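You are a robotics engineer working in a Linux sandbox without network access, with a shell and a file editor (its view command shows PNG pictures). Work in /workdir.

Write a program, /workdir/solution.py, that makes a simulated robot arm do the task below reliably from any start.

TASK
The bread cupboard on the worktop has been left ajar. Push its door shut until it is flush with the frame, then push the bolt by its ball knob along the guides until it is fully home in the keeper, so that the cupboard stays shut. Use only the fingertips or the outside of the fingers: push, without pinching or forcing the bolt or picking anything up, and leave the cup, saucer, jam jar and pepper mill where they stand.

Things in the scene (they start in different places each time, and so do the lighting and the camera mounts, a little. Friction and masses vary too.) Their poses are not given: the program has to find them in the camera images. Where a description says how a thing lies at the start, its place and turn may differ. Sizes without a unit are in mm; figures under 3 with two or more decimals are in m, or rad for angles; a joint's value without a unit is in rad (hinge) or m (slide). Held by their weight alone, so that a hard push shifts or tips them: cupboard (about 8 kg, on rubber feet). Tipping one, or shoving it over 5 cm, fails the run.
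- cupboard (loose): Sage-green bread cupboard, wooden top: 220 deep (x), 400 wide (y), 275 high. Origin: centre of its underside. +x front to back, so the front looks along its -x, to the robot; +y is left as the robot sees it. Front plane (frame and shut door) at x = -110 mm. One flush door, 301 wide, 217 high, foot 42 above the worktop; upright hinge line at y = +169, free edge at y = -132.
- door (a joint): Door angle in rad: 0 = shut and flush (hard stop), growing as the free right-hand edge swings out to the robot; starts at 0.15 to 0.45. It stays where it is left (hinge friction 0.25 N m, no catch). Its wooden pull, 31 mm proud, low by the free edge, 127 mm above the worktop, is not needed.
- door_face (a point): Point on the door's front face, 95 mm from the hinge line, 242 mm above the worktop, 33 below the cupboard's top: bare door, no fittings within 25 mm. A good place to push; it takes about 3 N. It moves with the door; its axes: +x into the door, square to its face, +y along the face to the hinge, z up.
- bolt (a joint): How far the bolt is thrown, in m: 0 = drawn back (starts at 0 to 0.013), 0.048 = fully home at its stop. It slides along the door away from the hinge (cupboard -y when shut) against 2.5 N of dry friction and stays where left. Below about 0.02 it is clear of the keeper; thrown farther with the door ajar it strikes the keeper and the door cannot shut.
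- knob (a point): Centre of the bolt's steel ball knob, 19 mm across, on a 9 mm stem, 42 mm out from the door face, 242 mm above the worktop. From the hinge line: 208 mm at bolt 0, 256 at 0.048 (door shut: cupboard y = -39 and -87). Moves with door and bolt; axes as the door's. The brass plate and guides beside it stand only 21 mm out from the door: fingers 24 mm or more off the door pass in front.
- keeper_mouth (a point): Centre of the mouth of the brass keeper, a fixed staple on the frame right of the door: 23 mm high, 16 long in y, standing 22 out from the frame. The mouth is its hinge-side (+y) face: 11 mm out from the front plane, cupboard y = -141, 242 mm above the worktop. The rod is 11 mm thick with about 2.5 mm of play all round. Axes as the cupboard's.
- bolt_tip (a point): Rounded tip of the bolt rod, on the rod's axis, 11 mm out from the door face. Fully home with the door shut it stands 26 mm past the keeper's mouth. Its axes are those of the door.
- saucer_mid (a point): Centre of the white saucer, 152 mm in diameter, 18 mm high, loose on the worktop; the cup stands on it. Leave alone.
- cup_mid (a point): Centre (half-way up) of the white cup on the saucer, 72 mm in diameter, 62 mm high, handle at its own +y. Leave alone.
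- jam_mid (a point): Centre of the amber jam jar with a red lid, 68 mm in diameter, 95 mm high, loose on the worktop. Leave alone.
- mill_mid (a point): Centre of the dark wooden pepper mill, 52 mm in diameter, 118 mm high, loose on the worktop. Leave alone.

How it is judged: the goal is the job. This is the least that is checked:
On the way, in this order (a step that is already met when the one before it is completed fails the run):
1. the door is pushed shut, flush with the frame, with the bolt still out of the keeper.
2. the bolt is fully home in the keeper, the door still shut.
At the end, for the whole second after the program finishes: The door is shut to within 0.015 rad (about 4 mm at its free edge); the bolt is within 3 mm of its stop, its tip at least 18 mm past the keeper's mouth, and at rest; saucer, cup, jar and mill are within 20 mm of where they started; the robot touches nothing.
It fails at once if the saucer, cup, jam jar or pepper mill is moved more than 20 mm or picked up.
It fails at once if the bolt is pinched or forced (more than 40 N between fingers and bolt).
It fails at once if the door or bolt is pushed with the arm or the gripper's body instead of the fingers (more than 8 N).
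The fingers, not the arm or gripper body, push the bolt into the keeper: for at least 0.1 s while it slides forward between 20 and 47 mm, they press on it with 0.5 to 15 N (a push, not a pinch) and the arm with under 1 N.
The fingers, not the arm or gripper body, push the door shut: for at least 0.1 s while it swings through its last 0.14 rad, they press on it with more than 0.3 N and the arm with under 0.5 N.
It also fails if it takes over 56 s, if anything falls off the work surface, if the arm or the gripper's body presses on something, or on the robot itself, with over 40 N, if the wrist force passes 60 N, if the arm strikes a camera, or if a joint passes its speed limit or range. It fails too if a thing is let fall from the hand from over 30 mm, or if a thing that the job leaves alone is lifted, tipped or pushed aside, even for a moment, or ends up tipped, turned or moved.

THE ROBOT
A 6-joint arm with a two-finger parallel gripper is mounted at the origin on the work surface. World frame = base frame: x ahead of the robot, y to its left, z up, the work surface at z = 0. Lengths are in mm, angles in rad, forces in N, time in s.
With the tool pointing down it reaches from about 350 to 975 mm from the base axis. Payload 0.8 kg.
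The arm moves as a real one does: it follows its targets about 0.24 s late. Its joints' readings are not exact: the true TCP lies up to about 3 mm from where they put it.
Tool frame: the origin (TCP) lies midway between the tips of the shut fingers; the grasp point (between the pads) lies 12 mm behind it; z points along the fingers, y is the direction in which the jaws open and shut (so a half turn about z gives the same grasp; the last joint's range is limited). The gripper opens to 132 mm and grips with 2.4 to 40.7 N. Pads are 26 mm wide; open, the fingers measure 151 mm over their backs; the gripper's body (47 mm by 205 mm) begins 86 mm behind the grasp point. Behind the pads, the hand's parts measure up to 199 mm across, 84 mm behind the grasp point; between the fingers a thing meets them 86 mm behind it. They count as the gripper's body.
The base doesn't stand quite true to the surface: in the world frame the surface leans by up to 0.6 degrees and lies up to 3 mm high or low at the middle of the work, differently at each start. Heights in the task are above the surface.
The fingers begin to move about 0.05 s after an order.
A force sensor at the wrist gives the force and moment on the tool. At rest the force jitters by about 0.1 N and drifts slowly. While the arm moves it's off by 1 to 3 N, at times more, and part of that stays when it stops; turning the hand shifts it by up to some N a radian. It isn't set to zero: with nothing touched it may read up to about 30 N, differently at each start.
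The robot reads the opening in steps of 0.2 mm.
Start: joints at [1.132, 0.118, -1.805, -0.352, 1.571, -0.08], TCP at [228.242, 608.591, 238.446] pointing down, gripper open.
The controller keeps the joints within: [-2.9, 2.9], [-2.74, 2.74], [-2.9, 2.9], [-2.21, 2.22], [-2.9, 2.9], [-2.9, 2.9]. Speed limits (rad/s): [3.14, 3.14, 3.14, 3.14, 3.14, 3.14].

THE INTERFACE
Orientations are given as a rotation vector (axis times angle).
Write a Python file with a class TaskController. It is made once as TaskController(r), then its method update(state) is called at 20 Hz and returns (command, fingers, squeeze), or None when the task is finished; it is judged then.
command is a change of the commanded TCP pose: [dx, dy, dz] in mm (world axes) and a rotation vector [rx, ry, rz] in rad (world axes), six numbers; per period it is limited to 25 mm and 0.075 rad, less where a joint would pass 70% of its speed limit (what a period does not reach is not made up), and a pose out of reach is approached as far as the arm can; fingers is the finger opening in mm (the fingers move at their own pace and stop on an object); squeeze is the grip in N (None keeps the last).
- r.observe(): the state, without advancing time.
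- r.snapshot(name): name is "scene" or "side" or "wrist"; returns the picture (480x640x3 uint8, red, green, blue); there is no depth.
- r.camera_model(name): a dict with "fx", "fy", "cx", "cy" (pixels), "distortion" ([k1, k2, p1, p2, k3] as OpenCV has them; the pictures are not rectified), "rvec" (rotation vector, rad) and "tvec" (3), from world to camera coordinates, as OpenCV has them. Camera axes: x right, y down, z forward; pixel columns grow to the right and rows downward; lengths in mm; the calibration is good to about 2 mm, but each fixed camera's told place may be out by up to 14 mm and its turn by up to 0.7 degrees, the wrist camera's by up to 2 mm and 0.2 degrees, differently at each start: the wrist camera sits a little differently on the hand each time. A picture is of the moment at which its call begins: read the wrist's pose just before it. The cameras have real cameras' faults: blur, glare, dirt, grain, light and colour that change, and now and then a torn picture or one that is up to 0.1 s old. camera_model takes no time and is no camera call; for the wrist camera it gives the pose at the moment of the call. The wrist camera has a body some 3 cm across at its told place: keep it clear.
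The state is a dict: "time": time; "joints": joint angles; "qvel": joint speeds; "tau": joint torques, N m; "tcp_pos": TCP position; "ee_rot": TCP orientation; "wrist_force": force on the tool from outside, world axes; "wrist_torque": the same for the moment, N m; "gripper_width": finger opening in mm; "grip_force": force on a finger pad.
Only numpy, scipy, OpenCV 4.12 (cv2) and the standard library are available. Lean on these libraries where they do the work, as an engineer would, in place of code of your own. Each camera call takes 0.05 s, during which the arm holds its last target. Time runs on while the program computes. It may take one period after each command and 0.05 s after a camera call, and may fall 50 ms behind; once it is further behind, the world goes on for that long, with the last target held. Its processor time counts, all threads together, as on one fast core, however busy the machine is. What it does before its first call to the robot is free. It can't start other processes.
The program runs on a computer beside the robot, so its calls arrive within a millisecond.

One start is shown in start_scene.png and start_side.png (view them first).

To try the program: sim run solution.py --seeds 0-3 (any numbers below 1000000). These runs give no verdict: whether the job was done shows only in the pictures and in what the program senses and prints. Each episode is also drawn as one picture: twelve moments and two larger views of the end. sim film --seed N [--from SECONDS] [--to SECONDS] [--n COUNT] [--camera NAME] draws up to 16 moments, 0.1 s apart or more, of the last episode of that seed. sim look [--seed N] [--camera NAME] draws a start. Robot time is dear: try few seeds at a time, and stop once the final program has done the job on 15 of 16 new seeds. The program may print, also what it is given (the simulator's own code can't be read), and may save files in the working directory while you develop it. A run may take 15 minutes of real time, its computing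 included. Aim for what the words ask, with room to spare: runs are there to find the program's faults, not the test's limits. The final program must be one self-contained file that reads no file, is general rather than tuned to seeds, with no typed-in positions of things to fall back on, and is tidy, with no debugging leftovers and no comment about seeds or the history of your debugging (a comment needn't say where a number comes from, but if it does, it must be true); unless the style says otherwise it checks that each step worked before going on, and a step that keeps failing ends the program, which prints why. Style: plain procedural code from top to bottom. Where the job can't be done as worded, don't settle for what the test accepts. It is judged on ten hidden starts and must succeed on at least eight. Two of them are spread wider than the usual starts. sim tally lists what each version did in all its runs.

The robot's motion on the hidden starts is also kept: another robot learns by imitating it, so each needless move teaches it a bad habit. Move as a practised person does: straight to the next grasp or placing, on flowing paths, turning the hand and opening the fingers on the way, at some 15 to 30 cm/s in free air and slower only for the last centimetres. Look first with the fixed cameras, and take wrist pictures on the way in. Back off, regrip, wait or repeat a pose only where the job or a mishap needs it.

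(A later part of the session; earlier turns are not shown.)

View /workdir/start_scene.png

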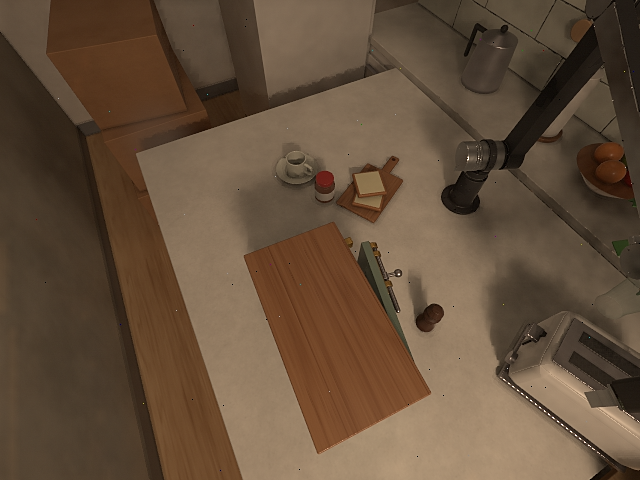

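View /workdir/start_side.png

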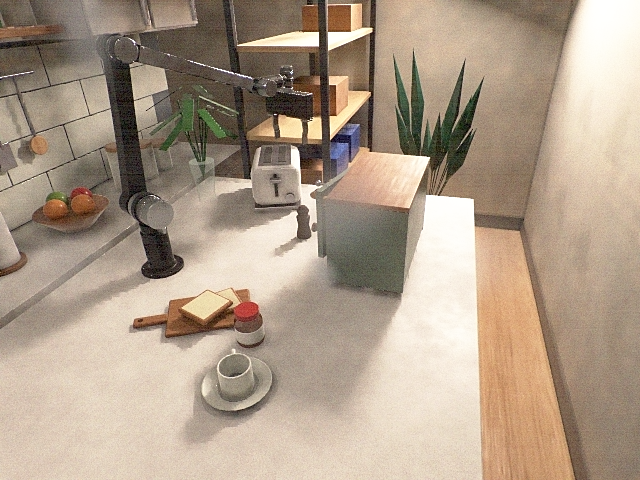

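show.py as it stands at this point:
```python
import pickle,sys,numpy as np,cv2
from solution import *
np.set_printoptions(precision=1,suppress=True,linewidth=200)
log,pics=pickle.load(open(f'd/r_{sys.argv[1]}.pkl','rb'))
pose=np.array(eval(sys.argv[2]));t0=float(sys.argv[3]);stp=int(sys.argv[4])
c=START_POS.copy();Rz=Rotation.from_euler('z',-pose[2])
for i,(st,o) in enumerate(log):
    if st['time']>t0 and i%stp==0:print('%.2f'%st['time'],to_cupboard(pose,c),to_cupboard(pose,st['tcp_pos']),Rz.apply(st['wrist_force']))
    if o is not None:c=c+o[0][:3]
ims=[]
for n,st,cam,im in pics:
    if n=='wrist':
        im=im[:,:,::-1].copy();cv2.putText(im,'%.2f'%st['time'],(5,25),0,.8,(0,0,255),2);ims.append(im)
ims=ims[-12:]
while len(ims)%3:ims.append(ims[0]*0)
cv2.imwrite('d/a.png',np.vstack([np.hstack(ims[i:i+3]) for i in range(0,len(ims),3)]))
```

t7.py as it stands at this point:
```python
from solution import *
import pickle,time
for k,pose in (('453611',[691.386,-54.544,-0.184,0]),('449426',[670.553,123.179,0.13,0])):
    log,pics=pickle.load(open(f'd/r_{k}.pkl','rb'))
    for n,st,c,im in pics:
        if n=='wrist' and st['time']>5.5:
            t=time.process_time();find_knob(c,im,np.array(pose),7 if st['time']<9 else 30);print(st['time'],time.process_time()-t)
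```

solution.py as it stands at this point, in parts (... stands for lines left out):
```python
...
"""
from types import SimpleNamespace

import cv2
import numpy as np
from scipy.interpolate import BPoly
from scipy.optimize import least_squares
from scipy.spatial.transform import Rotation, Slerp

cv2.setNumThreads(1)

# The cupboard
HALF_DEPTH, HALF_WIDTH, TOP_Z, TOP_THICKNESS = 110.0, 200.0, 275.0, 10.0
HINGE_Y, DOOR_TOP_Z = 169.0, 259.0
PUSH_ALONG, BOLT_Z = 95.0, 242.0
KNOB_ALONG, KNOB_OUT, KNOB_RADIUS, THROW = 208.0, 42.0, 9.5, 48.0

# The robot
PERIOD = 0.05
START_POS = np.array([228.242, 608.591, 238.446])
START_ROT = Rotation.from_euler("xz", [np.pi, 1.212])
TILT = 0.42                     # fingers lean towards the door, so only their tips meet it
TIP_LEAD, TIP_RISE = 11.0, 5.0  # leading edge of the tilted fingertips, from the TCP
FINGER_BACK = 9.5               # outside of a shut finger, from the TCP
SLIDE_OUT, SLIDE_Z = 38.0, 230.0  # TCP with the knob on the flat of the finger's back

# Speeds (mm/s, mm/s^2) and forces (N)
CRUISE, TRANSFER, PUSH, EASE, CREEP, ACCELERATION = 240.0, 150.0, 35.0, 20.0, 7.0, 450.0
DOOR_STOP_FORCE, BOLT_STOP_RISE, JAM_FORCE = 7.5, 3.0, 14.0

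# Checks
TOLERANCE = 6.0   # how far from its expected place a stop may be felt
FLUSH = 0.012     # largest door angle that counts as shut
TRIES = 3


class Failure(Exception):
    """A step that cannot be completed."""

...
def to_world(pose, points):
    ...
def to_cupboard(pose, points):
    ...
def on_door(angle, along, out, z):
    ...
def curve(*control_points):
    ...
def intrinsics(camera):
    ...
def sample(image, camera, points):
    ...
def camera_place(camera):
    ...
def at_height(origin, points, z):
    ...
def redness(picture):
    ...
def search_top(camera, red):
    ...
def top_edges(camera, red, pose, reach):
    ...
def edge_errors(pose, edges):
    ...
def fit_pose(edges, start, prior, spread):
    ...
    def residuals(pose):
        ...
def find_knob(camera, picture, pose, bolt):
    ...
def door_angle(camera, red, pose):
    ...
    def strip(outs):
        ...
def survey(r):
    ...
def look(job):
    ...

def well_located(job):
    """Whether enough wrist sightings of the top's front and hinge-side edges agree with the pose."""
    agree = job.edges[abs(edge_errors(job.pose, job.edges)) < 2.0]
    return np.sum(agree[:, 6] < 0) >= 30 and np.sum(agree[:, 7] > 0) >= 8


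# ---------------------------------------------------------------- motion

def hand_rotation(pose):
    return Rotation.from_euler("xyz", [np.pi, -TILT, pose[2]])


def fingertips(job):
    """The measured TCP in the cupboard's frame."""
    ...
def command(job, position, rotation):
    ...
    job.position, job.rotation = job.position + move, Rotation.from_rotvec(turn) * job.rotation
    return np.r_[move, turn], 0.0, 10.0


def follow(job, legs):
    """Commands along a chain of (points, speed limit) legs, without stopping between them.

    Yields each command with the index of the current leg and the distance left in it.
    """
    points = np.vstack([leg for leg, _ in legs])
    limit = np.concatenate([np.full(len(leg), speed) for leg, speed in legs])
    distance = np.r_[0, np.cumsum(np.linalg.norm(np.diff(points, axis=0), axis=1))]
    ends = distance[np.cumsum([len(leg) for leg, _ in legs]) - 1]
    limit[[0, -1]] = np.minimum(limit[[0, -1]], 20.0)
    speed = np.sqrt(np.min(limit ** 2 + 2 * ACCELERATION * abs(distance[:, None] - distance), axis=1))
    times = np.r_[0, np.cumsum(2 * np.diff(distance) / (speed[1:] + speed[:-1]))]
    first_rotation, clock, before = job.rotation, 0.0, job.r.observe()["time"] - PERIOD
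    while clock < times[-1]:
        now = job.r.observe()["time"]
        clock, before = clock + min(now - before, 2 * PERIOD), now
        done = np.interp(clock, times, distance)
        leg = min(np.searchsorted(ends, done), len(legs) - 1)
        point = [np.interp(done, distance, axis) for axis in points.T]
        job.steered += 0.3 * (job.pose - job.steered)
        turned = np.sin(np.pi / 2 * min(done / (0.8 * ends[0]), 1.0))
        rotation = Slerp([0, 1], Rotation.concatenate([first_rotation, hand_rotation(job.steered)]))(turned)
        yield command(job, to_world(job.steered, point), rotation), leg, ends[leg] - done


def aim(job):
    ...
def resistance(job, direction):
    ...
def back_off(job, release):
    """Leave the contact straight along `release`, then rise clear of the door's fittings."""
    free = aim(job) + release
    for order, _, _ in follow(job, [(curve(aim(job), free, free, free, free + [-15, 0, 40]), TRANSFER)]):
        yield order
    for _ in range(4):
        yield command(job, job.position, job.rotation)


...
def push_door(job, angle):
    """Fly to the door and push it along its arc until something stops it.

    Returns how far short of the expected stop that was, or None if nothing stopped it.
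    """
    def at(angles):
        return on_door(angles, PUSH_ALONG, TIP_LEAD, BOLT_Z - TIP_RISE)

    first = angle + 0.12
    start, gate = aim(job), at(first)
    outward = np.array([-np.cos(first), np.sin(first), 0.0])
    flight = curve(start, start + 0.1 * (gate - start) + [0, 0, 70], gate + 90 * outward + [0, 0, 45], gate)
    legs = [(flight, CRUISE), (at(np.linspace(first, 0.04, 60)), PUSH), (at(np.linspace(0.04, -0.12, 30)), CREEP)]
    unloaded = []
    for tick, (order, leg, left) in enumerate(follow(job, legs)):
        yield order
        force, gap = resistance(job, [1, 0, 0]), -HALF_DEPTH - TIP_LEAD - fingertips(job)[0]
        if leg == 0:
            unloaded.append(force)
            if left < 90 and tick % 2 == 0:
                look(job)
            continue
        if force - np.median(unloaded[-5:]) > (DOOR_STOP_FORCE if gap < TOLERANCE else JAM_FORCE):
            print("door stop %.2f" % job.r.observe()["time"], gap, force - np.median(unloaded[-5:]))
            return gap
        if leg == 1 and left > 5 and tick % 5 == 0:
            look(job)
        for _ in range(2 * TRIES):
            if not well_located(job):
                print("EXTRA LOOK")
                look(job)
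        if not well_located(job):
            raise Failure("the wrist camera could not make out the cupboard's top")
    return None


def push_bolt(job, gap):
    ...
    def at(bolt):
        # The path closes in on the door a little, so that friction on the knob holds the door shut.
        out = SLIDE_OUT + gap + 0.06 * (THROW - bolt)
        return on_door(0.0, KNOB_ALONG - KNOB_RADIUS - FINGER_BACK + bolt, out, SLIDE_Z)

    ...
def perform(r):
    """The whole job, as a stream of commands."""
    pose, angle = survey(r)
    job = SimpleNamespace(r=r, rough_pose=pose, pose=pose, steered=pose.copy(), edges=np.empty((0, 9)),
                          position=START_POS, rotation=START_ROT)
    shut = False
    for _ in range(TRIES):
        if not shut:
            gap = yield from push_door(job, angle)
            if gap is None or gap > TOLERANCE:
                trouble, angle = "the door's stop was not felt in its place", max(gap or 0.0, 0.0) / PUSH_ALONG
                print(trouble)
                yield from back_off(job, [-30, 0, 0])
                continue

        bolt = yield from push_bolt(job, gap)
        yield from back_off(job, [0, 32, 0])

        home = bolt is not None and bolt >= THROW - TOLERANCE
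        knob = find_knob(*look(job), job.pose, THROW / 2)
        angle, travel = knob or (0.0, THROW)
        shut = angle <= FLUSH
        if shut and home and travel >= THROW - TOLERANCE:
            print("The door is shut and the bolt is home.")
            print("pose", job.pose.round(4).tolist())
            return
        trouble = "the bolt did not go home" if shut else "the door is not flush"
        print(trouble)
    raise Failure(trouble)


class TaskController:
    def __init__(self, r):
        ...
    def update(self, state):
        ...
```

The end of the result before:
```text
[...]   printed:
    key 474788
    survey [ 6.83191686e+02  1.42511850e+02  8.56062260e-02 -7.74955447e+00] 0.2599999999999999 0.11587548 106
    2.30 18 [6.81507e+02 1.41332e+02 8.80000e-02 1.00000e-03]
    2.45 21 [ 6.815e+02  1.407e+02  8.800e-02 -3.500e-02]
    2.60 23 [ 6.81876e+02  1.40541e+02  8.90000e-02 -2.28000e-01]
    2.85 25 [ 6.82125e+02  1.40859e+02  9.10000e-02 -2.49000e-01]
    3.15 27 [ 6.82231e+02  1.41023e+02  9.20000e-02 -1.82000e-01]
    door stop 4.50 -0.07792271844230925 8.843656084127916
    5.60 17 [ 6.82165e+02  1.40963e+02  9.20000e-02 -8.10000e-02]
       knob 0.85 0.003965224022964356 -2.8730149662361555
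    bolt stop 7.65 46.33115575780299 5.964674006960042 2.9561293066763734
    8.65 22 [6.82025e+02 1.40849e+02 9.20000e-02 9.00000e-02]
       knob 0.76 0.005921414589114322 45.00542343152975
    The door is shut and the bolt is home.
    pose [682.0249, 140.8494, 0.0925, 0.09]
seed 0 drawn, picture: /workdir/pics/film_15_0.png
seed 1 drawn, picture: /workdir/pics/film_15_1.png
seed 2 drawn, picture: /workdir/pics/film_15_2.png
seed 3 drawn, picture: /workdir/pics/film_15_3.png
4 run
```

```bash
cd /workdir; python3 show.py 474788 "[682.0249, 140.8494, 0.0925, 0.09]" 2 2; cat > fin.py <<'E'
from solution import *
import pickle,sys,re
txt=open(sys.argv[1]).read()
rows=[]
for sd,k,p in re.findall(r'seed (\d+): ran.*?key (\d+).*?pose (\[.*?\])',txt,re.S):
    log,pics=pickle.load(open(f'd/r_{k}.pkl','rb'));pose=np.array(eval(p));n,st,c,im=pics[-1]
    y,x=np.meshgrid(np.arange(10,-190,-.25),np.arange(-95,-170,-.25))
    w=np.nan_to_num(sample(im.astype(np.float32),c,to_world(pose,np.dstack([x,y,x*0+242]))))
    w=(255*(w/np.percentile(w,97)).clip(0,1)**.7).astype(np.uint8)[:,:,::-1].copy()
    P=lambda x,y:(int((10-y)*4),int((-95-x)*4))
    cv2.circle(w,P(-152,-87),38,(0,255,0),1);cv2.line(w,P(-115,-167),P(-127,-167),(0,255,0),1)
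    cv2.putText(w,sd,(5,290),0,1,(0,0,255),2);rows.append(w)
if len(rows)%2:rows.append(rows[0]*0)
cv2.imwrite('d/b.png',np.vstack([np.hstack(rows[i:i+2]) for i in range(0,len(rows),2)]))
E
cat > d/o.txt <<'E'
seed 0: ran key 453611 pose [691.593, -53.3738, -0.1839, 0.3352]
seed 1: ran key 449426 pose [670.9963, 123.0463, 0.1299, -0.3475]
seed 2: ran key 468892 pose [693.8299, 83.3793, -0.1549, -0.3149]
seed 3: ran key 474788 pose [682.0249, 140.8494, 0.0925, 0.09]
E
python3 fin.py d/o.txt
```

View /workdir/d/b.png

```text
2.05 [-211.3  142.4  261.6] [-243.5  192.7  270.6] [ 1.4 -1.3 -0.8]
2.20 [-189.6  115.9  253.6] [-223.2  163.3  268.6] [ 2.1 -1.1 -0.4]
2.35 [-171.6   97.8  245.6] [-202.7  135.9  262.2] [ 2.7 -0.8 -0.3]
2.50 [-159.4   88.5  239.3] [-184.6  112.7  252. ] [ 2.3 -1.6 -0.4]
2.65 [-153.5   84.9  236.8] [-171.4   96.6  240.7] [ 2.7 -1.5 -1.5]
2.75 [-150.5   83.   236.8] [-164.1   91.2  237. ] [ 2.1 -1.3 -0.9]
2.90 [-145.7   80.7  236.7] [-155.    85.8  236.7] [ 2.1 -1.5 -0.9]
3.00 [-142.4   79.3  236.7] [-151.1   83.6  236.5] [ 1.8 -1.6 -0.8]
3.10 [-139.1   78.2  236.7] [-147.2   81.7  236.6] [ 0.9 -2.3 -0.2]
3.25 [-134.    76.7  236.7] [-143.2   80.9  236.4] [-0.4 -2.5  0. ]
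3.35 [-130.6   75.8  236.7] [-140.    80.3  236.4] [-2.  -2.9  0.8]
3.45 [-127.2   75.1  236.7] [-135.8   79.4  236.6] [-1.2 -2.2  0.5]
3.55 [-124.6   74.7  236.7] [-132.1   78.9  236.6] [-1.5 -1.8  1. ]
3.65 [-123.9   74.6  236.7] [-128.7   78.5  236.7] [-0.3 -2.   0.4]
3.75 [-123.2   74.5  236.7] [-126.4   78.2  236.7] [-0.7 -0.9  0.5]
3.85 [-122.5   74.4  236.7] [-125.    78.1  236.8] [-0.8 -0.8  0.4]
3.95 [-121.8   74.3  236.7] [-124.1   78.   236.8] [-0.4 -0.1  0.4]
4.05 [-121.1   74.2  236.7] [-123.3   77.7  236.7] [-0.8  0.   0.5]
4.15 [-120.4   74.1  236.7] [-122.6   77.7  236.7] [-0.6  0.5  0.4]
4.25 [-119.7   74.   236.7] [-121.9   77.6  236.7] [-0.7  1.2  0.4]
4.35 [-119.    74.   236.7] [-121.2   76.9  236.5] [-1.1  1.   0. ]
4.45 [-118.3   73.9  236.7] [-120.8   76.5  236.3] [-4.6  0.8  2.2]
4.55 [-119.6   73.9  236.7] [-120.6   76.5  236.3] [-8.3  0.3  4. ]
4.65 [-126.    73.9  236.7] [-120.5   76.5  236.2] [-9.5  0.2  4.7]
4.75 [-137.    73.8  236.7] [-120.7   76.5  236.4] [-4.6  0.8  1.4]
4.85 [-151.4   71.7  236.4] [-121.4   67.9  239.4] [ 2.2 -1.2 -2. ]
4.95 [-154.6   57.7  234.7] [-128.5   60.9  241.8] [ 2.  -1.5 -0.3]
5.05 [-153.7   42.8  233.1] [-142.2   63.9  237.8] [ 2.   0.2 -1.4]
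5.15 [-152.7   27.9  231.8] [-150.4   63.9  236.2] [ 1.5  2.2 -0.6]
5.25 [-151.7   13.   230.7] [-151.6   43.6  233.8] [ 2.3 -2.5 -0.6]
5.35 [-151.2   -0.6  230. ] [-151.4   27.6  232.3] [ 2.6 -1.7 -0.5]
5.45 [-151.    -9.8  229.8] [-150.9   13.2  231.2] [ 2.4 -1.6 -0.3]
5.55 [-150.9  -14.6  229.7] [-150.5   -1.3  230.5] [ 2.7 -2.1 -1.1]
5.70 [-150.6  -19.9  229.8] [-150.6  -11.9  230. ] [ 2.  -1.2 -0.4]
5.80 [-150.4  -23.4  229.8] [-150.6  -15.   229.9] [ 2.2 -1.6 -0.8]
5.90 [-150.2  -26.9  229.8] [-150.6  -18.1  229.9] [ 1.7 -1.2 -0.7]
6.00 [-150.   -30.4  229.8] [-150.5  -19.2  229.9] [ 1.7 -0.7 -0.7]
6.10 [-149.8  -33.9  229.8] [-150.9  -18.9  229.9] [ 2.1 -1.  -0.7]
6.20 [-149.6  -37.4  229.8] [-150.7  -19.5  230. ] [0.7 1.1 0.2]
6.30 [-149.4  -40.9  229.8] [-150.5  -24.9  229.9] [-0.8  1.3  0.7]
6.40 [-149.2  -44.4  229.8] [-150.1  -31.2  229.7] [-0.4  1.7  0. ]
6.50 [-149.   -47.9  229.8] [-149.8  -37.1  229.6] [-1.1  1.4  0.5]
6.60 [-148.8  -51.4  229.8] [-149.5  -42.5  229.5] [-0.9  1.4  0.9]
6.70 [-148.6  -54.9  229.8] [-149.2  -47.3  229.5] [-1.   1.5  0.2]
6.80 [-148.3  -58.4  229.8] [-149.   -51.   229.4] [-1.   1.1 -0.1]
6.90 [-148.1  -61.9  229.8] [-148.8  -54.6  229.4] [-0.8  1.2 -0.3]
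7.00 [-147.9  -65.   229.8] [-148.6  -58.   229.4] [-0.8  1.1  0.2]
7.10 [-147.8  -66.9  229.8] [-148.5  -61.4  229.3] [-0.6  1.2 -0.2]
7.20 [-147.7  -68.9  229.8] [-148.4  -64.3  229.3] [-0.7  1.1 -0.1]
7.30 [-147.6  -70.9  229.8] [-148.3  -66.3  229.3] [-0.4  1.3 -0.4]
7.40 [-147.5  -72.9  229.8] [-148.2  -66.3  229.3] [-2.2  2.4  0.6]
7.50 [-147.4  -74.9  229.8] [-148.1  -66.3  229.3] [-3.   3.2  1.3]
7.60 [-147.2  -76.9  229.8] [-148.   -66.2  229.3] [-4.2  3.9  2.1]
7.70 [-147.2  -76.4  229.8] [-147.9  -66.2  229.4] [-5.   4.8  2.5]
7.80 [-147.2  -69.9  229.8] [-147.8  -66.2  229.4] [-5.3  5.1  2.4]
7.90 [-147.2  -58.9  229.9] [-147.8  -66.2  229.4] [-5.1  5.   2.5]
8.00 [-149.1  -46.8  235. ] [-148.   -66.3  229.3] [-0.5  2.6  0.1]
8.10 [-154.3  -46.   248.9] [-148.8  -66.2  229.3] [ 2.9 -1.3 -0.9]
8.20 [-158.6  -45.9  260.2] [-152.7  -60.8  231.7] [ 1.5 -1.9 -1.5]
8.30 [-161.2  -45.9  267.3] [-155.5  -53.7  242.8] [ 1.6 -1.4  0.1]
8.40 [-162.2  -45.9  269.8] [-158.1  -51.2  254.4] [ 1.7 -2.3 -0.2]
8.50 [-162.2  -45.9  269.8] [-160.6  -51.4  261.9] [ 2.  -2.  -0.5]
8.60 [-162.2  -45.9  269.8] [-161.6  -48.7  266.5] [ 2.2 -1.4 -0.5]
```

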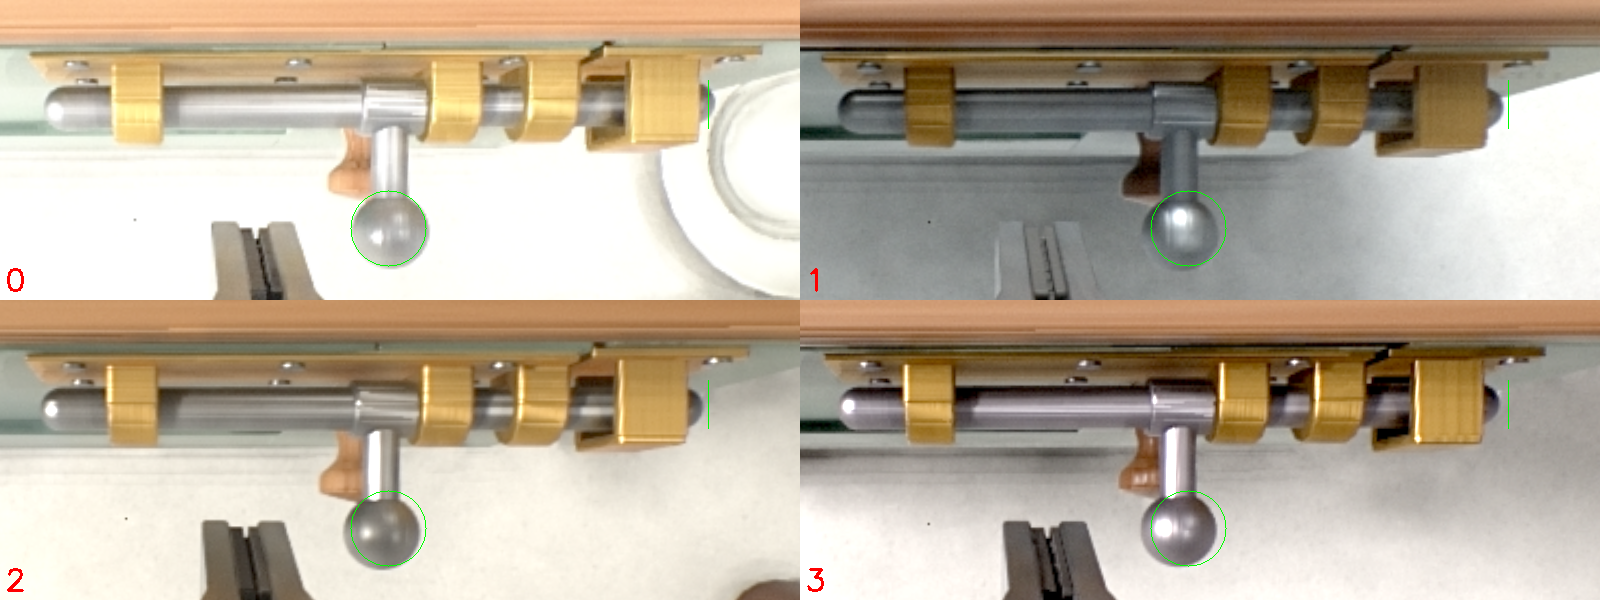

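```bash
cd /workdir; python3 - <<'E'
import re
s=open('solution.py').read()
s=re.sub(r'\n *print\(("survey"|"   knob"|"%\.2f"|"door stop|"bolt stop|"pose").*','',s)
s=s.replace('        print(trouble)\n    raise','    raise').replace('                print(trouble)\n','')
s=s.replace("PUSH_ALONG, BOLT_Z = 95.0, 242.0","PUSH_ALONG, BOLT_Z = 86.0, 242.0  # the door is pushed between the hinge and the rod's tail")
s=s.replace('''        if leg == 1 and left > 5 and tick % 5 == 0:
            look(job)
        for _ in range(2 * TRIES):
            if not well_located(job):
                print("EXTRA LOOK")
                look(job)
        if not well_located(job):
            raise Failure("the wrist camera could not make out the cupboard's top")
''','''        if leg == 2:
            # Give way sideways: friction would otherwise wind up the wrist, which springs on release.
            job.give[1] += 0.3 * (fingertips(job)[1] - aim(job)[1])
        elif not well_located(job):
            if left < (angle - 0.04) * PUSH_ALONG:
                raise Failure("the wrist camera could not make out the cupboard's top")
            look(job)
        elif left > 5 and tick % 6 == 0:
            look(job)
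''')
s=s.replace("first = angle + 0.12","first = angle + 0.14").replace("np.linspace(0.04, -0.12, 30)","np.linspace(0.04, -0.13, 30)")
s=s.replace('''    first_rotation, clock, before = job.rotation, 0.0, job.r.observe()["time"] - PERIOD
''','''    first_rotation, job.give = job.rotation, np.zeros(3)
    clock, before = 0.0, job.r.observe()["time"] - PERIOD
''')
s=s.replace("point = [np.interp(done, distance, axis) for axis in points.T]","point = job.give + [np.interp(done, distance, axis) for axis in points.T]")
s=s.replace("    Yields each command with the index of the current leg and the distance left in it.\n","""    Yields each command with the index of the current leg and the distance left in it.
    The caller may shift the path meanwhile through job.give.
""")
s=s.replace('''    free = aim(job) + release
    for order, _, _ in follow(job, [(curve(aim(job), free, free, free, free + [-15, 0, 40]), TRANSFER)]):
''','''    start, release = aim(job), np.array(release)
    free, beyond = start + release, start + 1.4 * release
    legs = [(curve(start, free), RELEASE), (curve(free, beyond, beyond + [-15, 0, 40]), TRANSFER)]
    for order, _, _ in follow(job, legs):
''')
s=s.replace("back_off(job, [0, 32, 0])","back_off(job, [0, 26, 0])").replace("back_off(job, [-30, 0, 0])","back_off(job, [-26, 0, 0])")
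s=s.replace("0.06 * (THROW - bolt)","0.05 * np.maximum(THROW - bolt, 0)")
s=s.replace("CRUISE, TRANSFER, PUSH, EASE, CREEP, ACCELERATION = 240.0, 150.0, 35.0, 20.0, 7.0, 450.0","CRUISE, TRANSFER, RELEASE, PUSH, EASE, CREEP = 240.0, 150.0, 65.0, 35.0, 20.0, 7.0\nACCELERATION = 450.0")
open('solution.py','w').write(s)
E
cat >> rec.py <<'E'
_fk,_pd,_pb,_sv,_bo=find_knob,push_door,push_bolt,survey,back_off
def survey(r):
    o=_sv(r);print('survey',o[0].round(3).tolist(),round(o[1],3));return o
def find_knob(c,p,pose,b):
    o=_fk(c,p,pose,b);print('  knob',o and np.round(o,4).tolist(), ('pose '+str(pose.round(4).tolist())) if b>10 else '');return o
def push_door(job,a):
    o=yield from _pd(job,a);print('  door gap',o and round(o,1),'t',round(job.r.observe()['time'],2));return o
def push_bolt(job,a):
    o=yield from _pb(job,a);print('  bolt',o and round(o,1),'t',round(job.r.observe()['time'],2));return o
E
cat > stats.py <<'E'
from solution import *
import pickle,sys,re
txt=open(sys.argv[1]).read()
for sd,k,td,tb,p in re.findall(r'seed (\d+): ran.*?key (\d+).*?door gap \S+ t (\S+).*?bolt \S+ t (\S+).*?pose (\[.*?\])',txt,re.S):
    log,pics=pickle.load(open(f'd/r_{k}.pkl','rb'));pose=np.array(eval(p));td=float(td);tb=float(tb)
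    t=np.array([s['time'] for s,o in log]);P=to_cupboard(pose,[s['tcp_pos'] for s,o in log]);F=Rotation.from_euler('z',-pose[2]).apply([s['wrist_force'] for s,o in log]);J=np.array([s['joints'] for s,o in log])
    F0=F[-1];F=F-F0;n=np.linalg.norm(F,axis=1)
    a=(t>td)&(t<tb)&(P[:,0]>-141)&(P[:,1]>0); sl=(t>td)&(t<tb)&(P[:,1]<-42)&(P[:,1]>-62)
    sw=(t<td)&(P[:,0]>-130)&(P[:,0]<-123); g=(t>td)&(P[:,1]<25)&(t<tb)
    print(sd,'tailgap %.1f'%(P[a,1].min()-9.5-47),'guidegap %.1f'%(-P[g,0].max()-121-21),'z %.1f..%.1f'%(P[g,2].min(),P[g,2].max()),'doorF %.1f'%np.median(-F[sw,0]),'knock %.1f'%n[(t<td-.3)&(t>td-3)].max(),'doorpeak %.1f'%n[abs(t-td)<.5].max(),'slide',np.median(F[sl],0).round(1),'boltpeak %.1f'%n[t>tb-.5].max(),'outpull %.1f'%F[t>tb,0].max(),'minj3 %.2f minj4 %.2f'%(J[:,2].min(),J[:,3].min()),'pics',len(pics)-2,'T',round(t[-1],1))
E
cat solution.py rec.py > dev.py; sim run dev.py --seeds 3-8 | tee d/o.txt; python3 stats.py d/o.txt; python3 fin.py d/o.txt
```

View /workdir/d/b.png

```text
seed 3: ran (10.15 s)
  peaks (forces smoothed over 0.04 s; joint_speed as a share of its limit): {'wrist_N': 12.75, 'joint_speed': 0.22}
  printed:
    key 474788
    survey [683.192, 142.512, 0.086, 0.0] 0.26
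      door gap -0.2 t 4.3
      knob [0.0016, -1.8335] 
      bolt 46.9 t 7.55
      knob [0.0018, 46.2128] pose [681.9561, 141.1949, 0.091, -0.2048]
    The door is shut and the bolt is home.
seed 4: ran (10.6 s)
  peaks (forces smoothed over 0.04 s; joint_speed as a share of its limit): {'wrist_N': 11.26, 'joint_speed': 0.33}
  printed:
    key 421292
    survey [694.277, 6.157, -0.162, 0.0] 0.345
      door gap 1.3 t 4.75
      knob [0.0045, 3.8165] 
      bolt 47.6 t 8.0
      knob [0.0077, 47.8041] pose [704.2218, 7.8548, -0.157, -0.336]
    The door is shut and the bolt is home.
seed 5: ran (9.7 s)
  peaks (forces smoothed over 0.04 s; joint_speed as a share of its limit): {'wrist_N': 12.19, 'joint_speed': 0.28}
  printed:
    key 499908
    survey [612.189, 112.017, -0.078, 0.0] 0.17
      door gap 2.2 t 3.9
      knob [0.0045, 4.3555] 
      bolt 45.8 t 7.1
      knob [0.0037, 45.6967] pose [610.9491, 117.7007, -0.0773, 0.6984]
    The door is shut and the bolt is home.
seed 6: ran (10.3 s)
  peaks (forces smoothed over 0.04 s; joint_speed as a share of its limit): {'wrist_N': 12.92, 'joint_speed': 0.27}
  printed:
    key 459697
    survey [656.065, 164.039, 0.207, 0.0] 0.4
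      door gap 0.4 t 4.5
      knob [0.0072, 10.7573] 
      bolt 47.9 t 7.7
      knob [0.0058, 49.3471] pose [649.7127, 163.5721, 0.2075, 0.781]
    The door is shut and the bolt is home.
seed 7: ran (10.45 s)
  peaks (forces smoothed over 0.04 s; joint_speed as a share of its limit): {'wrist_N': 12.3, 'joint_speed': 0.28}
  printed:
    key 464897
    survey [642.59, 18.248, -0.114, 0.0] 0.245
      door gap 0.2 t 4.55
      knob [0.0025, 10.223] 
      bolt 48.6 t 7.85
      knob [0.0057, 47.7603] pose [656.827, 16.6355, -0.1028, 0.8919]
    The door is shut and the bolt is home.
seed 8: ran (10.35 s)
  peaks (forces smoothed over 0.04 s; joint_speed as a share of its limit): {'wrist_N': 12.09, 'joint_speed': 0.28}
  printed:
    key 456325
    survey [651.473, 77.407, -0.021, 0.0] 0.335
      door gap -0.4 t 4.55
      knob [0.0041, -0.3744] 
      bolt 46.9 t 7.75
      knob [0.0079, 46.2089] pose [642.9321, 85.5082, -0.0095, -0.0747]
    The door is shut and the bolt is home.
seed 3 drawn, picture: /workdir/pics/film_21_3.png
seed 4 drawn, picture: /workdir/pics/film_21_4.png
seed 5 drawn, picture: /workdir/pics/film_21_5.png
seed 6 drawn, picture: /workdir/pics/film_21_6.png
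seed 7 drawn, picture: /workdir/pics/film_21_7.png
seed 8 drawn, picture: /workdir/pics/film_21_8.png
6 run
3 tailgap 22.9 guidegap 6.1 z 229.5..231.3 doorF 2.9 knock 6.8 doorpeak 13.2 slide [-2.9  2.9  0.5] boltpeak 9.6 outpull 1.0 minj3 -2.36 minj4 -0.98 pics 9 T 8.7
4 tailgap 17.3 guidegap 7.7 z 229.4..231.6 doorF 2.9 knock 9.2 doorpeak 11.4 slide [-2.8  2.8  0.1] boltpeak 7.5 outpull 1.6 minj3 -2.35 minj4 -0.99 pics 11 T 9.2
5 tailgap 26.0 guidegap 8.4 z 229.3..233.6 doorF 3.3 knock 6.7 doorpeak 12.7 slide [-3.   2.3  0.8] boltpeak 6.6 outpull 2.3 minj3 -2.52 minj4 -0.91 pics 8 T 8.2
6 tailgap 19.0 guidegap 6.8 z 228.3..232.4 doorF 2.6 knock 6.8 doorpeak 13.0 slide [-1.3  3.1  1.9] boltpeak 10.0 outpull 0.5 minj3 -2.41 minj4 -0.97 pics 11 T 8.8
7 tailgap 26.0 guidegap 6.9 z 229.5..231.6 doorF 3.2 knock 9.0 doorpeak 12.9 slide [-3.   2.5  0.7] boltpeak 9.1 outpull 1.1 minj3 -2.44 minj4 -0.95 pics 9 T 9.0
8 tailgap 19.8 guidegap 6.0 z 229.6..232.1 doorF 2.9 knock 7.6 doorpeak 12.9 slide [-3.2  2.5  1. ] boltpeak 9.1 outpull 1.0 minj3 -2.46 minj4 -0.95 pics 10 T 8.9
```

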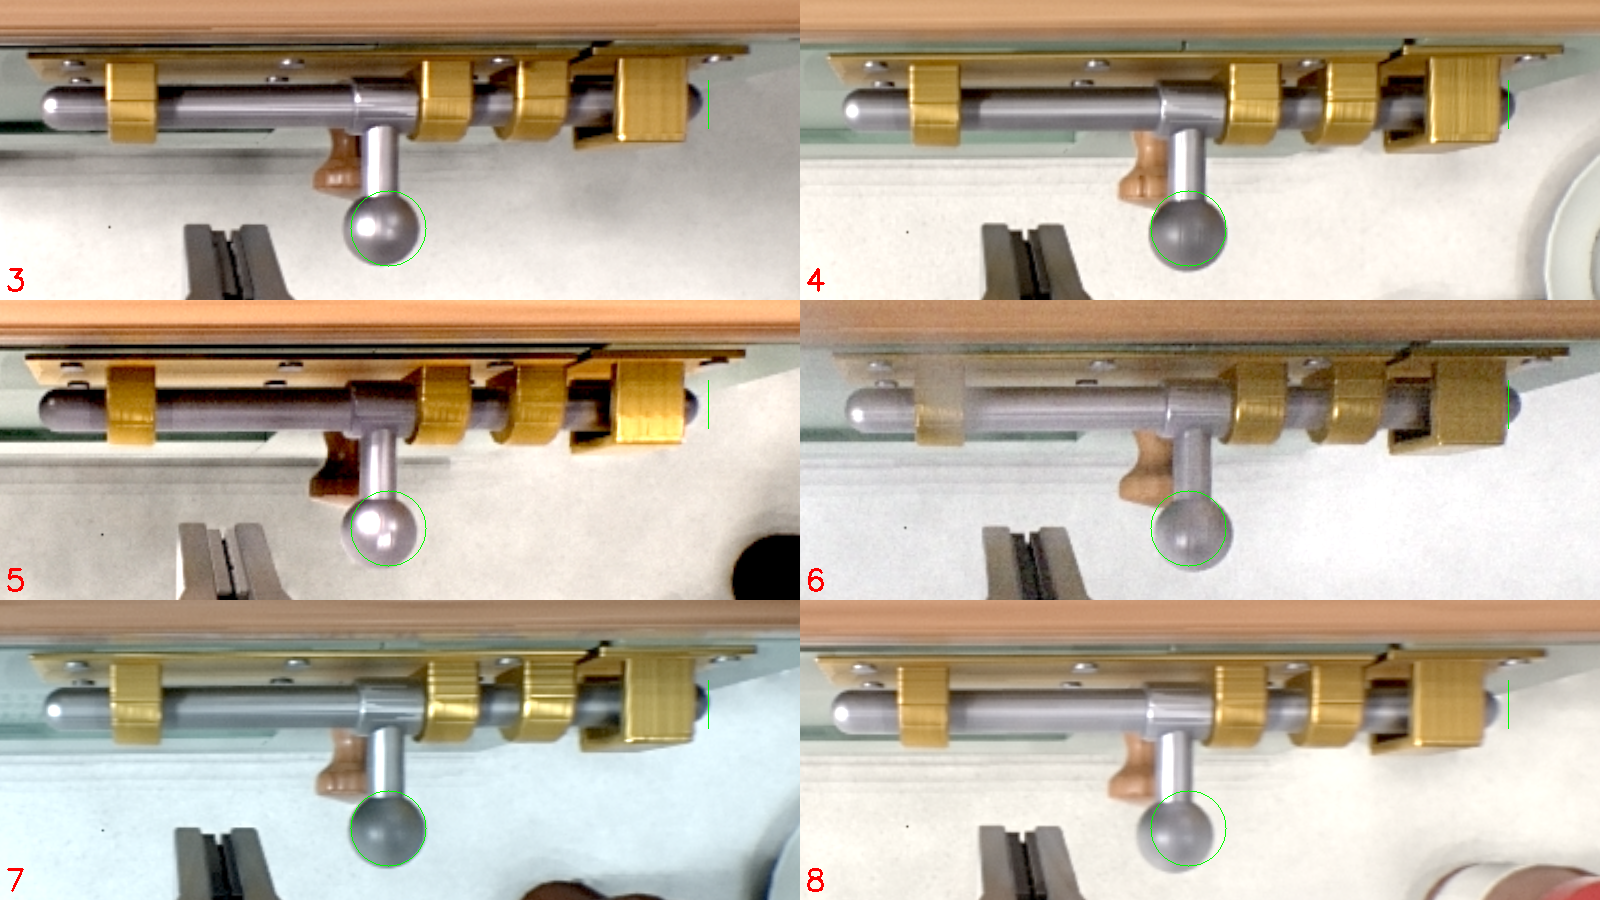

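```bash
cd /workdir; python3 show.py 499908 "[610.9491, 117.7007, -0.0773, 0.6984]" 6.9 1;echo; python3 show.py 421292 "[704.2218, 7.8548, -0.157, -0.336]" 7.9 1; sed -n '/^def follow/,$p' solution.py
```

View /workdir/pics/film_21_5.png

```text
6.95 [-150.1  -74.1  229.9] [-150.6  -65.8  229.4] [ 0.4 -1.2 -1.1]
7.00 [-150.1  -75.1  229.9] [-150.7  -65.8  229.4] [ 0.8 -0.8 -1.3]
7.05 [-150.1  -76.1  229.9] [-150.7  -65.8  229.5] [ 1.1 -0.7 -1.5]
7.10 [-150.1  -77.1  229.9] [-150.8  -65.8  229.5] [ 1.7 -0.1 -1.7]
7.15 [-150.1  -75.6  229.9] [-150.8  -65.8  229.6] [ 2.   0.4 -1.8]
7.20 [-150.1  -72.9  229.9] [-150.9  -65.7  229.6] [ 2.3  0.9 -1.8]
7.25 [-150.1  -69.6  229.9] [-150.9  -65.7  229.6] [ 2.4  0.6 -1.6]
7.30 [-150.1  -66.4  229.9] [-151.   -65.7  229.6] [ 2.1  0.8 -1.9]
7.35 [-150.1  -63.1  229.9] [-151.   -65.7  229.6] [ 2.7  0.7 -2.2]
7.40 [-150.1  -59.9  229.9] [-151.1  -65.7  229.5] [ 4.4 -0.4 -2.7]
7.45 [-150.1  -56.6  229.9] [-151.2  -65.8  229.5] [ 3.8 -1.1 -2.4]
7.50 [-150.1  -53.4  229.9] [-151.2  -65.8  229.4] [ 4.1 -1.9 -1.4]
7.55 [-150.1  -50.1  230. ] [-151.1  -65.9  229.2] [ 3.  -3.  -0.5]
7.60 [-150.9  -46.7  232.2] [-150.9  -65.9  229. ] [ 2.2 -4.4  0.6]
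7.65 [-152.6  -44.4  236.6] [-151.2  -65.8  227.9] [ 2.4 -6.1 -0.4]
7.70 [-154.8  -42.8  242.4] [-152.3  -63.6  225.7] [ 2.1 -7.  -1.8]
7.75 [-157.3  -41.7  249.1] [-153.   -60.1  225.8] [ 1.8 -5.9 -2.1]
7.80 [-159.6  -41.2  255.3] [-152.8  -57.   228.8] [ 2.6 -6.4 -1.1]
7.85 [-161.5  -40.9  260.4] [-153.5  -53.6  232.9] [ 2.4 -6.7 -1.8]
7.90 [-163.   -40.8  264.4] [-154.8  -50.8  238.1] [ 2.7 -5.8 -1.2]
7.95 [-164.2  -40.7  267.4] [-156.2  -48.5  243.9] [ 2.4 -5.9 -1.2]
8.00 [-164.9  -40.7  269.3] [-158.   -46.3  249.3] [ 2.5 -5.9 -1.3]
8.05 [-165.1  -40.7  269.9] [-159.8  -44.4  254.1] [ 2.7 -6.  -1. ]
8.10 [-165.1  -40.7  269.9] [-161.7  -42.4  258.1] [ 1.9 -5.7 -1. ]
8.15 [-165.1  -40.7  269.9] [-162.7  -42.2  261.5] [ 2.2 -6.4 -0.9]
8.20 [-165.1  -40.7  269.9] [-163.3  -42.7  264.3] [ 1.9 -6.6 -1. ]
8.25 [-165.1  -40.7  269.9] [-164.   -41.9  266. ] [ 2.1 -5.7 -0.8]

7.95 [-149.5  -77.3  229.9] [-149.8  -67.4  229.6] [-9.3  7.2 -2.2]
8.00 [-149.5  -78.3  229.9] [-149.8  -67.4  229.6] [-9.4  7.5 -2.1]
8.05 [-149.5  -76.7  229.9] [-149.9  -67.4  229.6] [-9.1  7.7 -2.1]
8.10 [-149.5  -74.   229.9] [-149.9  -67.3  229.7] [-9.4  7.8 -2.1]
8.15 [-149.5  -70.8  229.9] [-149.9  -67.3  229.7] [-9.4  8.  -2.1]
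8.20 [-149.5  -67.5  229.9] [-149.9  -67.3  229.7] [-9.2  8.1 -2.3]
8.25 [-149.5  -64.3  229.9] [-149.9  -67.3  229.7] [-9.   7.9 -2. ]
8.30 [-149.5  -61.   229.9] [-149.9  -67.3  229.7] [-7.6  7.4 -2.8]
8.35 [-149.5  -57.8  229.9] [-150.   -67.4  229.7] [-5.9  6.3 -3.9]
8.40 [-149.5  -54.5  229.9] [-150.2  -67.5  229.6] [-4.5  5.3 -5. ]
8.45 [-149.5  -51.2  230. ] [-150.5  -67.5  229.6] [-5.   4.2 -4.8]
8.50 [-150.3  -47.9  232.2] [-150.7  -67.5  229.6] [-6.   2.8 -4. ]
8.55 [-152.   -45.5  236.6] [-150.5  -67.5  230.2] [-6.2  1.2 -2.9]
8.60 [-154.1  -43.9  242.4] [-150.5  -66.3  230.8] [-6.1  0.9 -2.6]
8.65 [-156.7  -42.8  249.2] [-151.2  -63.3  230.1] [-5.8  1.  -2.5]
8.70 [-159.   -42.3  255.3] [-153.   -58.4  229. ] [-5.9  1.3 -3.5]
8.75 [-160.9  -42.   260.4] [-154.7  -55.   231.1] [-6.1  1.5 -4.1]
8.80 [-162.4  -41.9  264.4] [-155.5  -53.3  237. ] [-5.6  1.4 -2.8]
8.85 [-163.5  -41.8  267.4] [-156.1  -50.1  244.3] [-6.4  1.8 -2.4]
8.90 [-164.2  -41.8  269.4] [-157.3  -46.6  250.8] [-5.8  2.4 -2. ]
8.95 [-164.4  -41.8  269.9] [-159.2  -45.5  255.6] [-5.7  1.7 -2.2]
9.00 [-164.4  -41.8  269.9] [-161.   -43.   259.5] [-5.9  1.2 -2.8]
9.05 [-164.4  -41.8  269.9] [-162.3  -41.1  262.9] [-6.7  1.3 -2. ]
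9.10 [-164.4  -41.8  269.9] [-163.1  -39.5  265.6] [-6.1  2.4 -1.8]
9.15 [-164.4  -41.8  269.9] [-163.6  -41.6  267.2] [-6.   1.4 -1.9]
def follow(job, legs):
    """Commands along a chain of (points, speed limit) legs, without stopping between them.

    Yields each command with the index of the current leg and the distance left in it.
    The caller may shift the path meanwhile through job.give.
    """
    points = np.vstack([leg for leg, _ in legs])
    limit = np.concatenate([np.full(len(leg), speed) for leg, speed in legs])
    distance = np.r_[0, np.cumsum(np.linalg.norm(np.diff(points, axis=0), axis=1))]
    ends = distance[np.cumsum([len(leg) for leg, _ in legs]) - 1]
    limit[[0, -1]] = np.minimum(limit[[0, -1]], 20.0)
    speed = np.sqrt(np.min(limit ** 2 + 2 * ACCELERATION * abs(distance[:, None] - distance), axis=1))
    times = np.r_[0, np.cumsum(2 * np.diff(distance) / (speed[1:] + speed[:-1]))]
    first_rotation, job.give = job.rotation, np.zeros(3)
    clock, before = 0.0, job.r.observe()["time"] - PERIOD
    while clock < times[-1]:
        now = job.r.observe()["time"]
        clock, before = clock + min(now - before, 2 * PERIOD), now
        done = np.interp(clock, times, distance)
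        leg = min(np.searchsorted(ends, done), len(legs) - 1)
        point = job.give + [np.interp(done, distance, axis) for axis in points.T]
        job.steered += 0.3 * (job.pose - job.steered)
        turned = np.sin(np.pi / 2 * min(done / (0.8 * ends[0]), 1.0))
        rotation = Slerp([0, 1], Rotation.concatenate([first_rotation, hand_rotation(job.steered)]))(turned)
        yield command(job, to_world(job.steered, point), rotation), leg, ends[leg] - done


def aim(job):
    """The commanded TCP in the cupboard's frame."""
    return to_cupboard(job.steered, job.position)


def resistance(job, direction):
    """The wrist force against a direction of the cupboard's frame; not zeroed."""
    return -job.r.observe()["wrist_force"] @ Rotation.from_euler("z", job.pose[2]).apply(direction)


def back_off(job, release):
    """Leave the contact straight along `release`, then rise clear of the door's fittings."""
    start, release = aim(job), np.array(release)
    free, beyond = start + release, start + 1.4 * release
    legs = [(curve(start, free), RELEASE), (curve(free, beyond, beyond + [-15, 0, 40]), TRANSFER)]
    for order, _, _ in follow(job, legs):
        yield order
    for _ in range(4):
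        yield command(job, job.position, job.rotation)


# ---------------------------------------------------------------- the job

def push_door(job, angle):
    """Fly to the door and push it along its arc until something stops it.

    Returns how far short of the expected stop that was, or None if nothing stopped it.
    """
    def at(angles):
        return on_door(angles, PUSH_ALONG, TIP_LEAD, BOLT_Z - TIP_RISE)

    first = angle + 0.14
    start, gate = aim(job), at(first)
    outward = np.array([-np.cos(first), np.sin(first), 0.0])
    flight = curve(start, start + 0.1 * (gate - start) + [0, 0, 70], gate + 90 * outward + [0, 0, 45], gate)
    legs = [(flight, CRUISE), (at(np.linspace(first, 0.04, 60)), PUSH), (at(np.linspace(0.04, -0.13, 30)), CREEP)]
    unloaded = []
    for tick, (order, leg, left) in enumerate(follow(job, legs)):
        yield order
        force, gap = resistance(job, [1, 0, 0]), -HALF_DEPTH - TIP_LEAD - fingertips(job)[0]
        if leg == 0:
            unloaded.append(force)
            if left < 90 and tick % 2 == 0:
                look(job)
            continue
        if force - np.median(unloaded[-5:]) > (DOOR_STOP_FORCE if gap < TOLERANCE else JAM_FORCE):
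            return gap
        if leg == 2:
            # Give way sideways: friction would otherwise wind up the wrist, which springs on release.
            job.give[1] += 0.3 * (fingertips(job)[1] - aim(job)[1])
        elif not well_located(job):
            if left < (angle - 0.04) * PUSH_ALONG:
                raise Failure("the wrist camera could not make out the cupboard's top")
            look(job)
        elif left > 5 and tick % 6 == 0:
            look(job)
    return None


def push_bolt(job, gap):
    """Swing round to the knob, see on the way that the door is flush, and slide the bolt.

    Returns the bolt's travel where a stop was felt, or None if none was or the door is ajar.
    """
    def at(bolt):
        # The path closes in on the door a little, so that friction on the knob holds the door shut.
        out = SLIDE_OUT + gap + 0.05 * np.maximum(THROW - bolt, 0)
        return on_door(0.0, KNOB_ALONG - KNOB_RADIUS - FINGER_BACK + bolt, out, SLIDE_Z)

    start, gate = aim(job), at(-6.0)
    corner = np.array([gate[0] - 6, max(start[1], gate[1] + 40), start[2]])
    swing = curve(start, corner, corner, corner, gate + [0, 40, 0], gate)
    legs = [(swing, TRANSFER), (at(np.linspace(-6, THROW - 3, 40)), PUSH),
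            (at(np.linspace(THROW - 3, THROW + 22, 20)), EASE)]
    unloaded, sliding, ajar = [], [], []
    for order, _, _ in follow(job, legs):
        yield order
        force, bolt = resistance(job, [0, -1, 0]), at(0.0)[1] - fingertips(job)[1]
        if bolt < -5 or not unloaded:
            unloaded.append(force)
            if bolt > -25 and (not ajar or ajar == [True]):
                knob = find_knob(*look(job), job.pose, 7.0)
                ajar.append(knob is not None and knob[0] > FLUSH)
            if ajar == [True, True]:
                return None
        elif bolt < THROW - TOLERANCE or not sliding:
            sliding.append(force)
            if force - np.median(unloaded[-8:]) > JAM_FORCE:
                return bolt
        elif force - np.median(sliding[-10:]) > BOLT_STOP_RISE:
            return bolt
    return None


def perform(r):
    """The whole job, as a stream of commands."""
    pose, angle = survey(r)
    job = SimpleNamespace(r=r, rough_pose=pose, pose=pose, steered=pose.copy(), edges=np.empty((0, 9)),
                          position=START_POS, rotation=START_ROT)
    shut = False
    for _ in range(TRIES):
        if not shut:
            gap = yield from push_door(job, angle)
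            if gap is None or gap > TOLERANCE:
                trouble, angle = "the door's stop was not felt in its place", max(gap or 0.0, 0.0) / PUSH_ALONG
                yield from back_off(job, [-26, 0, 0])
                continue

        bolt = yield from push_bolt(job, gap)
        yield from back_off(job, [0, 26, 0])

        home = bolt is not None and bolt >= THROW - TOLERANCE
        knob = find_knob(*look(job), job.pose, THROW / 2)
        angle, travel = knob or (0.0, THROW)
        shut = angle <= FLUSH
        if shut and home and travel >= THROW - TOLERANCE:
            print("The door is shut and the bolt is home.")
            return
        trouble = "the bolt did not go home" if shut else "the door is not flush"
    raise Failure(trouble)


class TaskController:
    def __init__(self, r):
        self.commands = perform(r)

    def update(self, state):
        try:
            return next(self.commands, None)
        except Failure as reason:
            print("Stopped:", reason)
            return None
```

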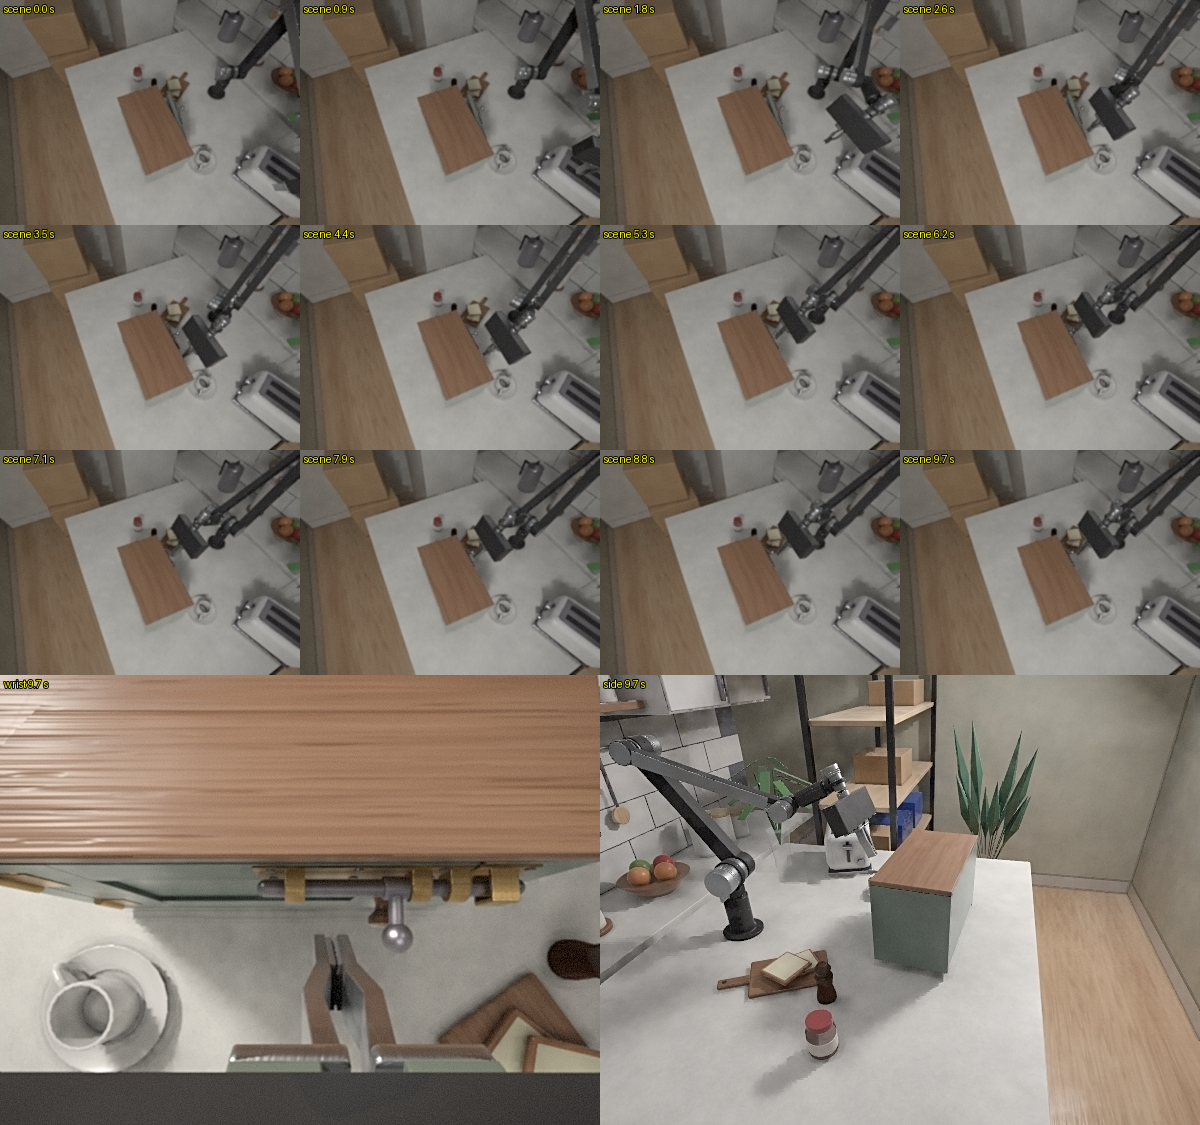

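```bash
cd /workdir; python3 - <<'E'
s=open('solution.py').read()
s=s.replace('''    unloaded, sliding, ajar = [], [], []
''','''    unloaded, sliding, door_checked = [], [], False
''')
s=s.replace('''            if bolt > -25 and (not ajar or ajar == [True]):
                knob = find_knob(*look(job), job.pose, 7.0)
                ajar.append(knob is not None and knob[0] > FLUSH)
            if ajar == [True, True]:
                return None
''','''            if bolt > -25 and not door_checked:
                if all(looks_ajar(job) for _ in range(2)):
                    return None
                door_checked = True
''')
s=s.replace('''# ---------------------------------------------------------------- motion
''','''def looks_ajar(job):
    """Whether a new wrist picture shows the drawn-back knob standing too far out."""
    knob = find_knob(*look(job), job.pose, 7.0)
    return knob is not None and knob[0] > FLUSH


# ---------------------------------------------------------------- motion
''')
s=s.replace('''        home = bolt is not None and bolt >= THROW - TOLERANCE
        knob = find_knob(*look(job), job.pose, THROW / 2)
        angle, travel = knob or (0.0, THROW)
        shut = angle <= FLUSH
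        if shut and home and travel >= THROW - TOLERANCE:
''','''        # The stop that was felt is the fine evidence; the picture, if it shows the knob, must not contradict it.
        angle, travel = find_knob(*look(job), job.pose, THROW / 2) or (0.0, THROW)
        shut = angle <= FLUSH
        if shut and bolt is not None and bolt >= THROW - TOLERANCE and travel >= THROW - 2 * TOLERANCE:
''')
s=s.replace("FLUSH = 0.012     # largest door angle that counts as shut","FLUSH = 0.018     # largest door angle in a picture that counts as shut, noise included")
s=s.replace("TRIES = 3\n\n\nclass","TRIES = 3\n\n\nclass")
s=s.replace("from scipy.spatial.transform import Rotation, Slerp","from scipy.spatial.transform import Rotation")
s=s.replace('''        rotation = Slerp([0, 1], Rotation.concatenate([first_rotation, hand_rotation(job.steered)]))(turned)
''','''        whole_turn = (hand_rotation(job.steered) * first_rotation.inv()).as_rotvec()
        rotation = Rotation.from_rotvec(turned * whole_turn) * first_rotation
''')
s=s.replace("position=START_POS, rotation=START_ROT)","position=START_POS, rotation=START_ROT, give=np.zeros(3))")
s=s.replace('''    job = SimpleNamespace(''','''    # pose is the latest estimate; steered follows it smoothly; position and rotation are the commanded TCP.
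    job = SimpleNamespace(''')
open('solution.py','w').write(s)
E
cat > inj.py <<'E'

_pd0,_pb0=push_door,push_bolt
_n=[0,0]
def push_door(job,a):
    _n[0]+=1
    if _n[0]>1: return (yield from _pd0(job,a))
    for o in _pd0(job,a):
        yield o
        if -121-fingertips(job)[0]<4.5: return 0.0
def push_bolt(job,gap):
    _n[1]+=1
    return (yield from _pb0(job,gap+(26 if _n[1]==2 else 0)))
E
cat solution.py inj.py rec.py > dev_faults.py; sim run dev_faults.py --seeds 4
```

```text
seed 4: ran (10.25 s)
  peaks (forces smoothed over 0.04 s; joint_speed as a share of its limit): {'wrist_N': 8.03, 'joint_speed': 0.33}
  printed:
    key 421292
    survey [694.277, 6.157, -0.162, 0.0] 0.345
      door gap 0.0 t 4.35
      knob [0.0162, 3.2878] 
      bolt 47.5 t 7.65
      knob [0.0098, 47.7442] pose [704.2107, 7.8504, -0.1569, -0.317]
    The door is shut and the bolt is home.
seed 4 drawn, picture: /workdir/pics/film_22_4.png
1 run
```

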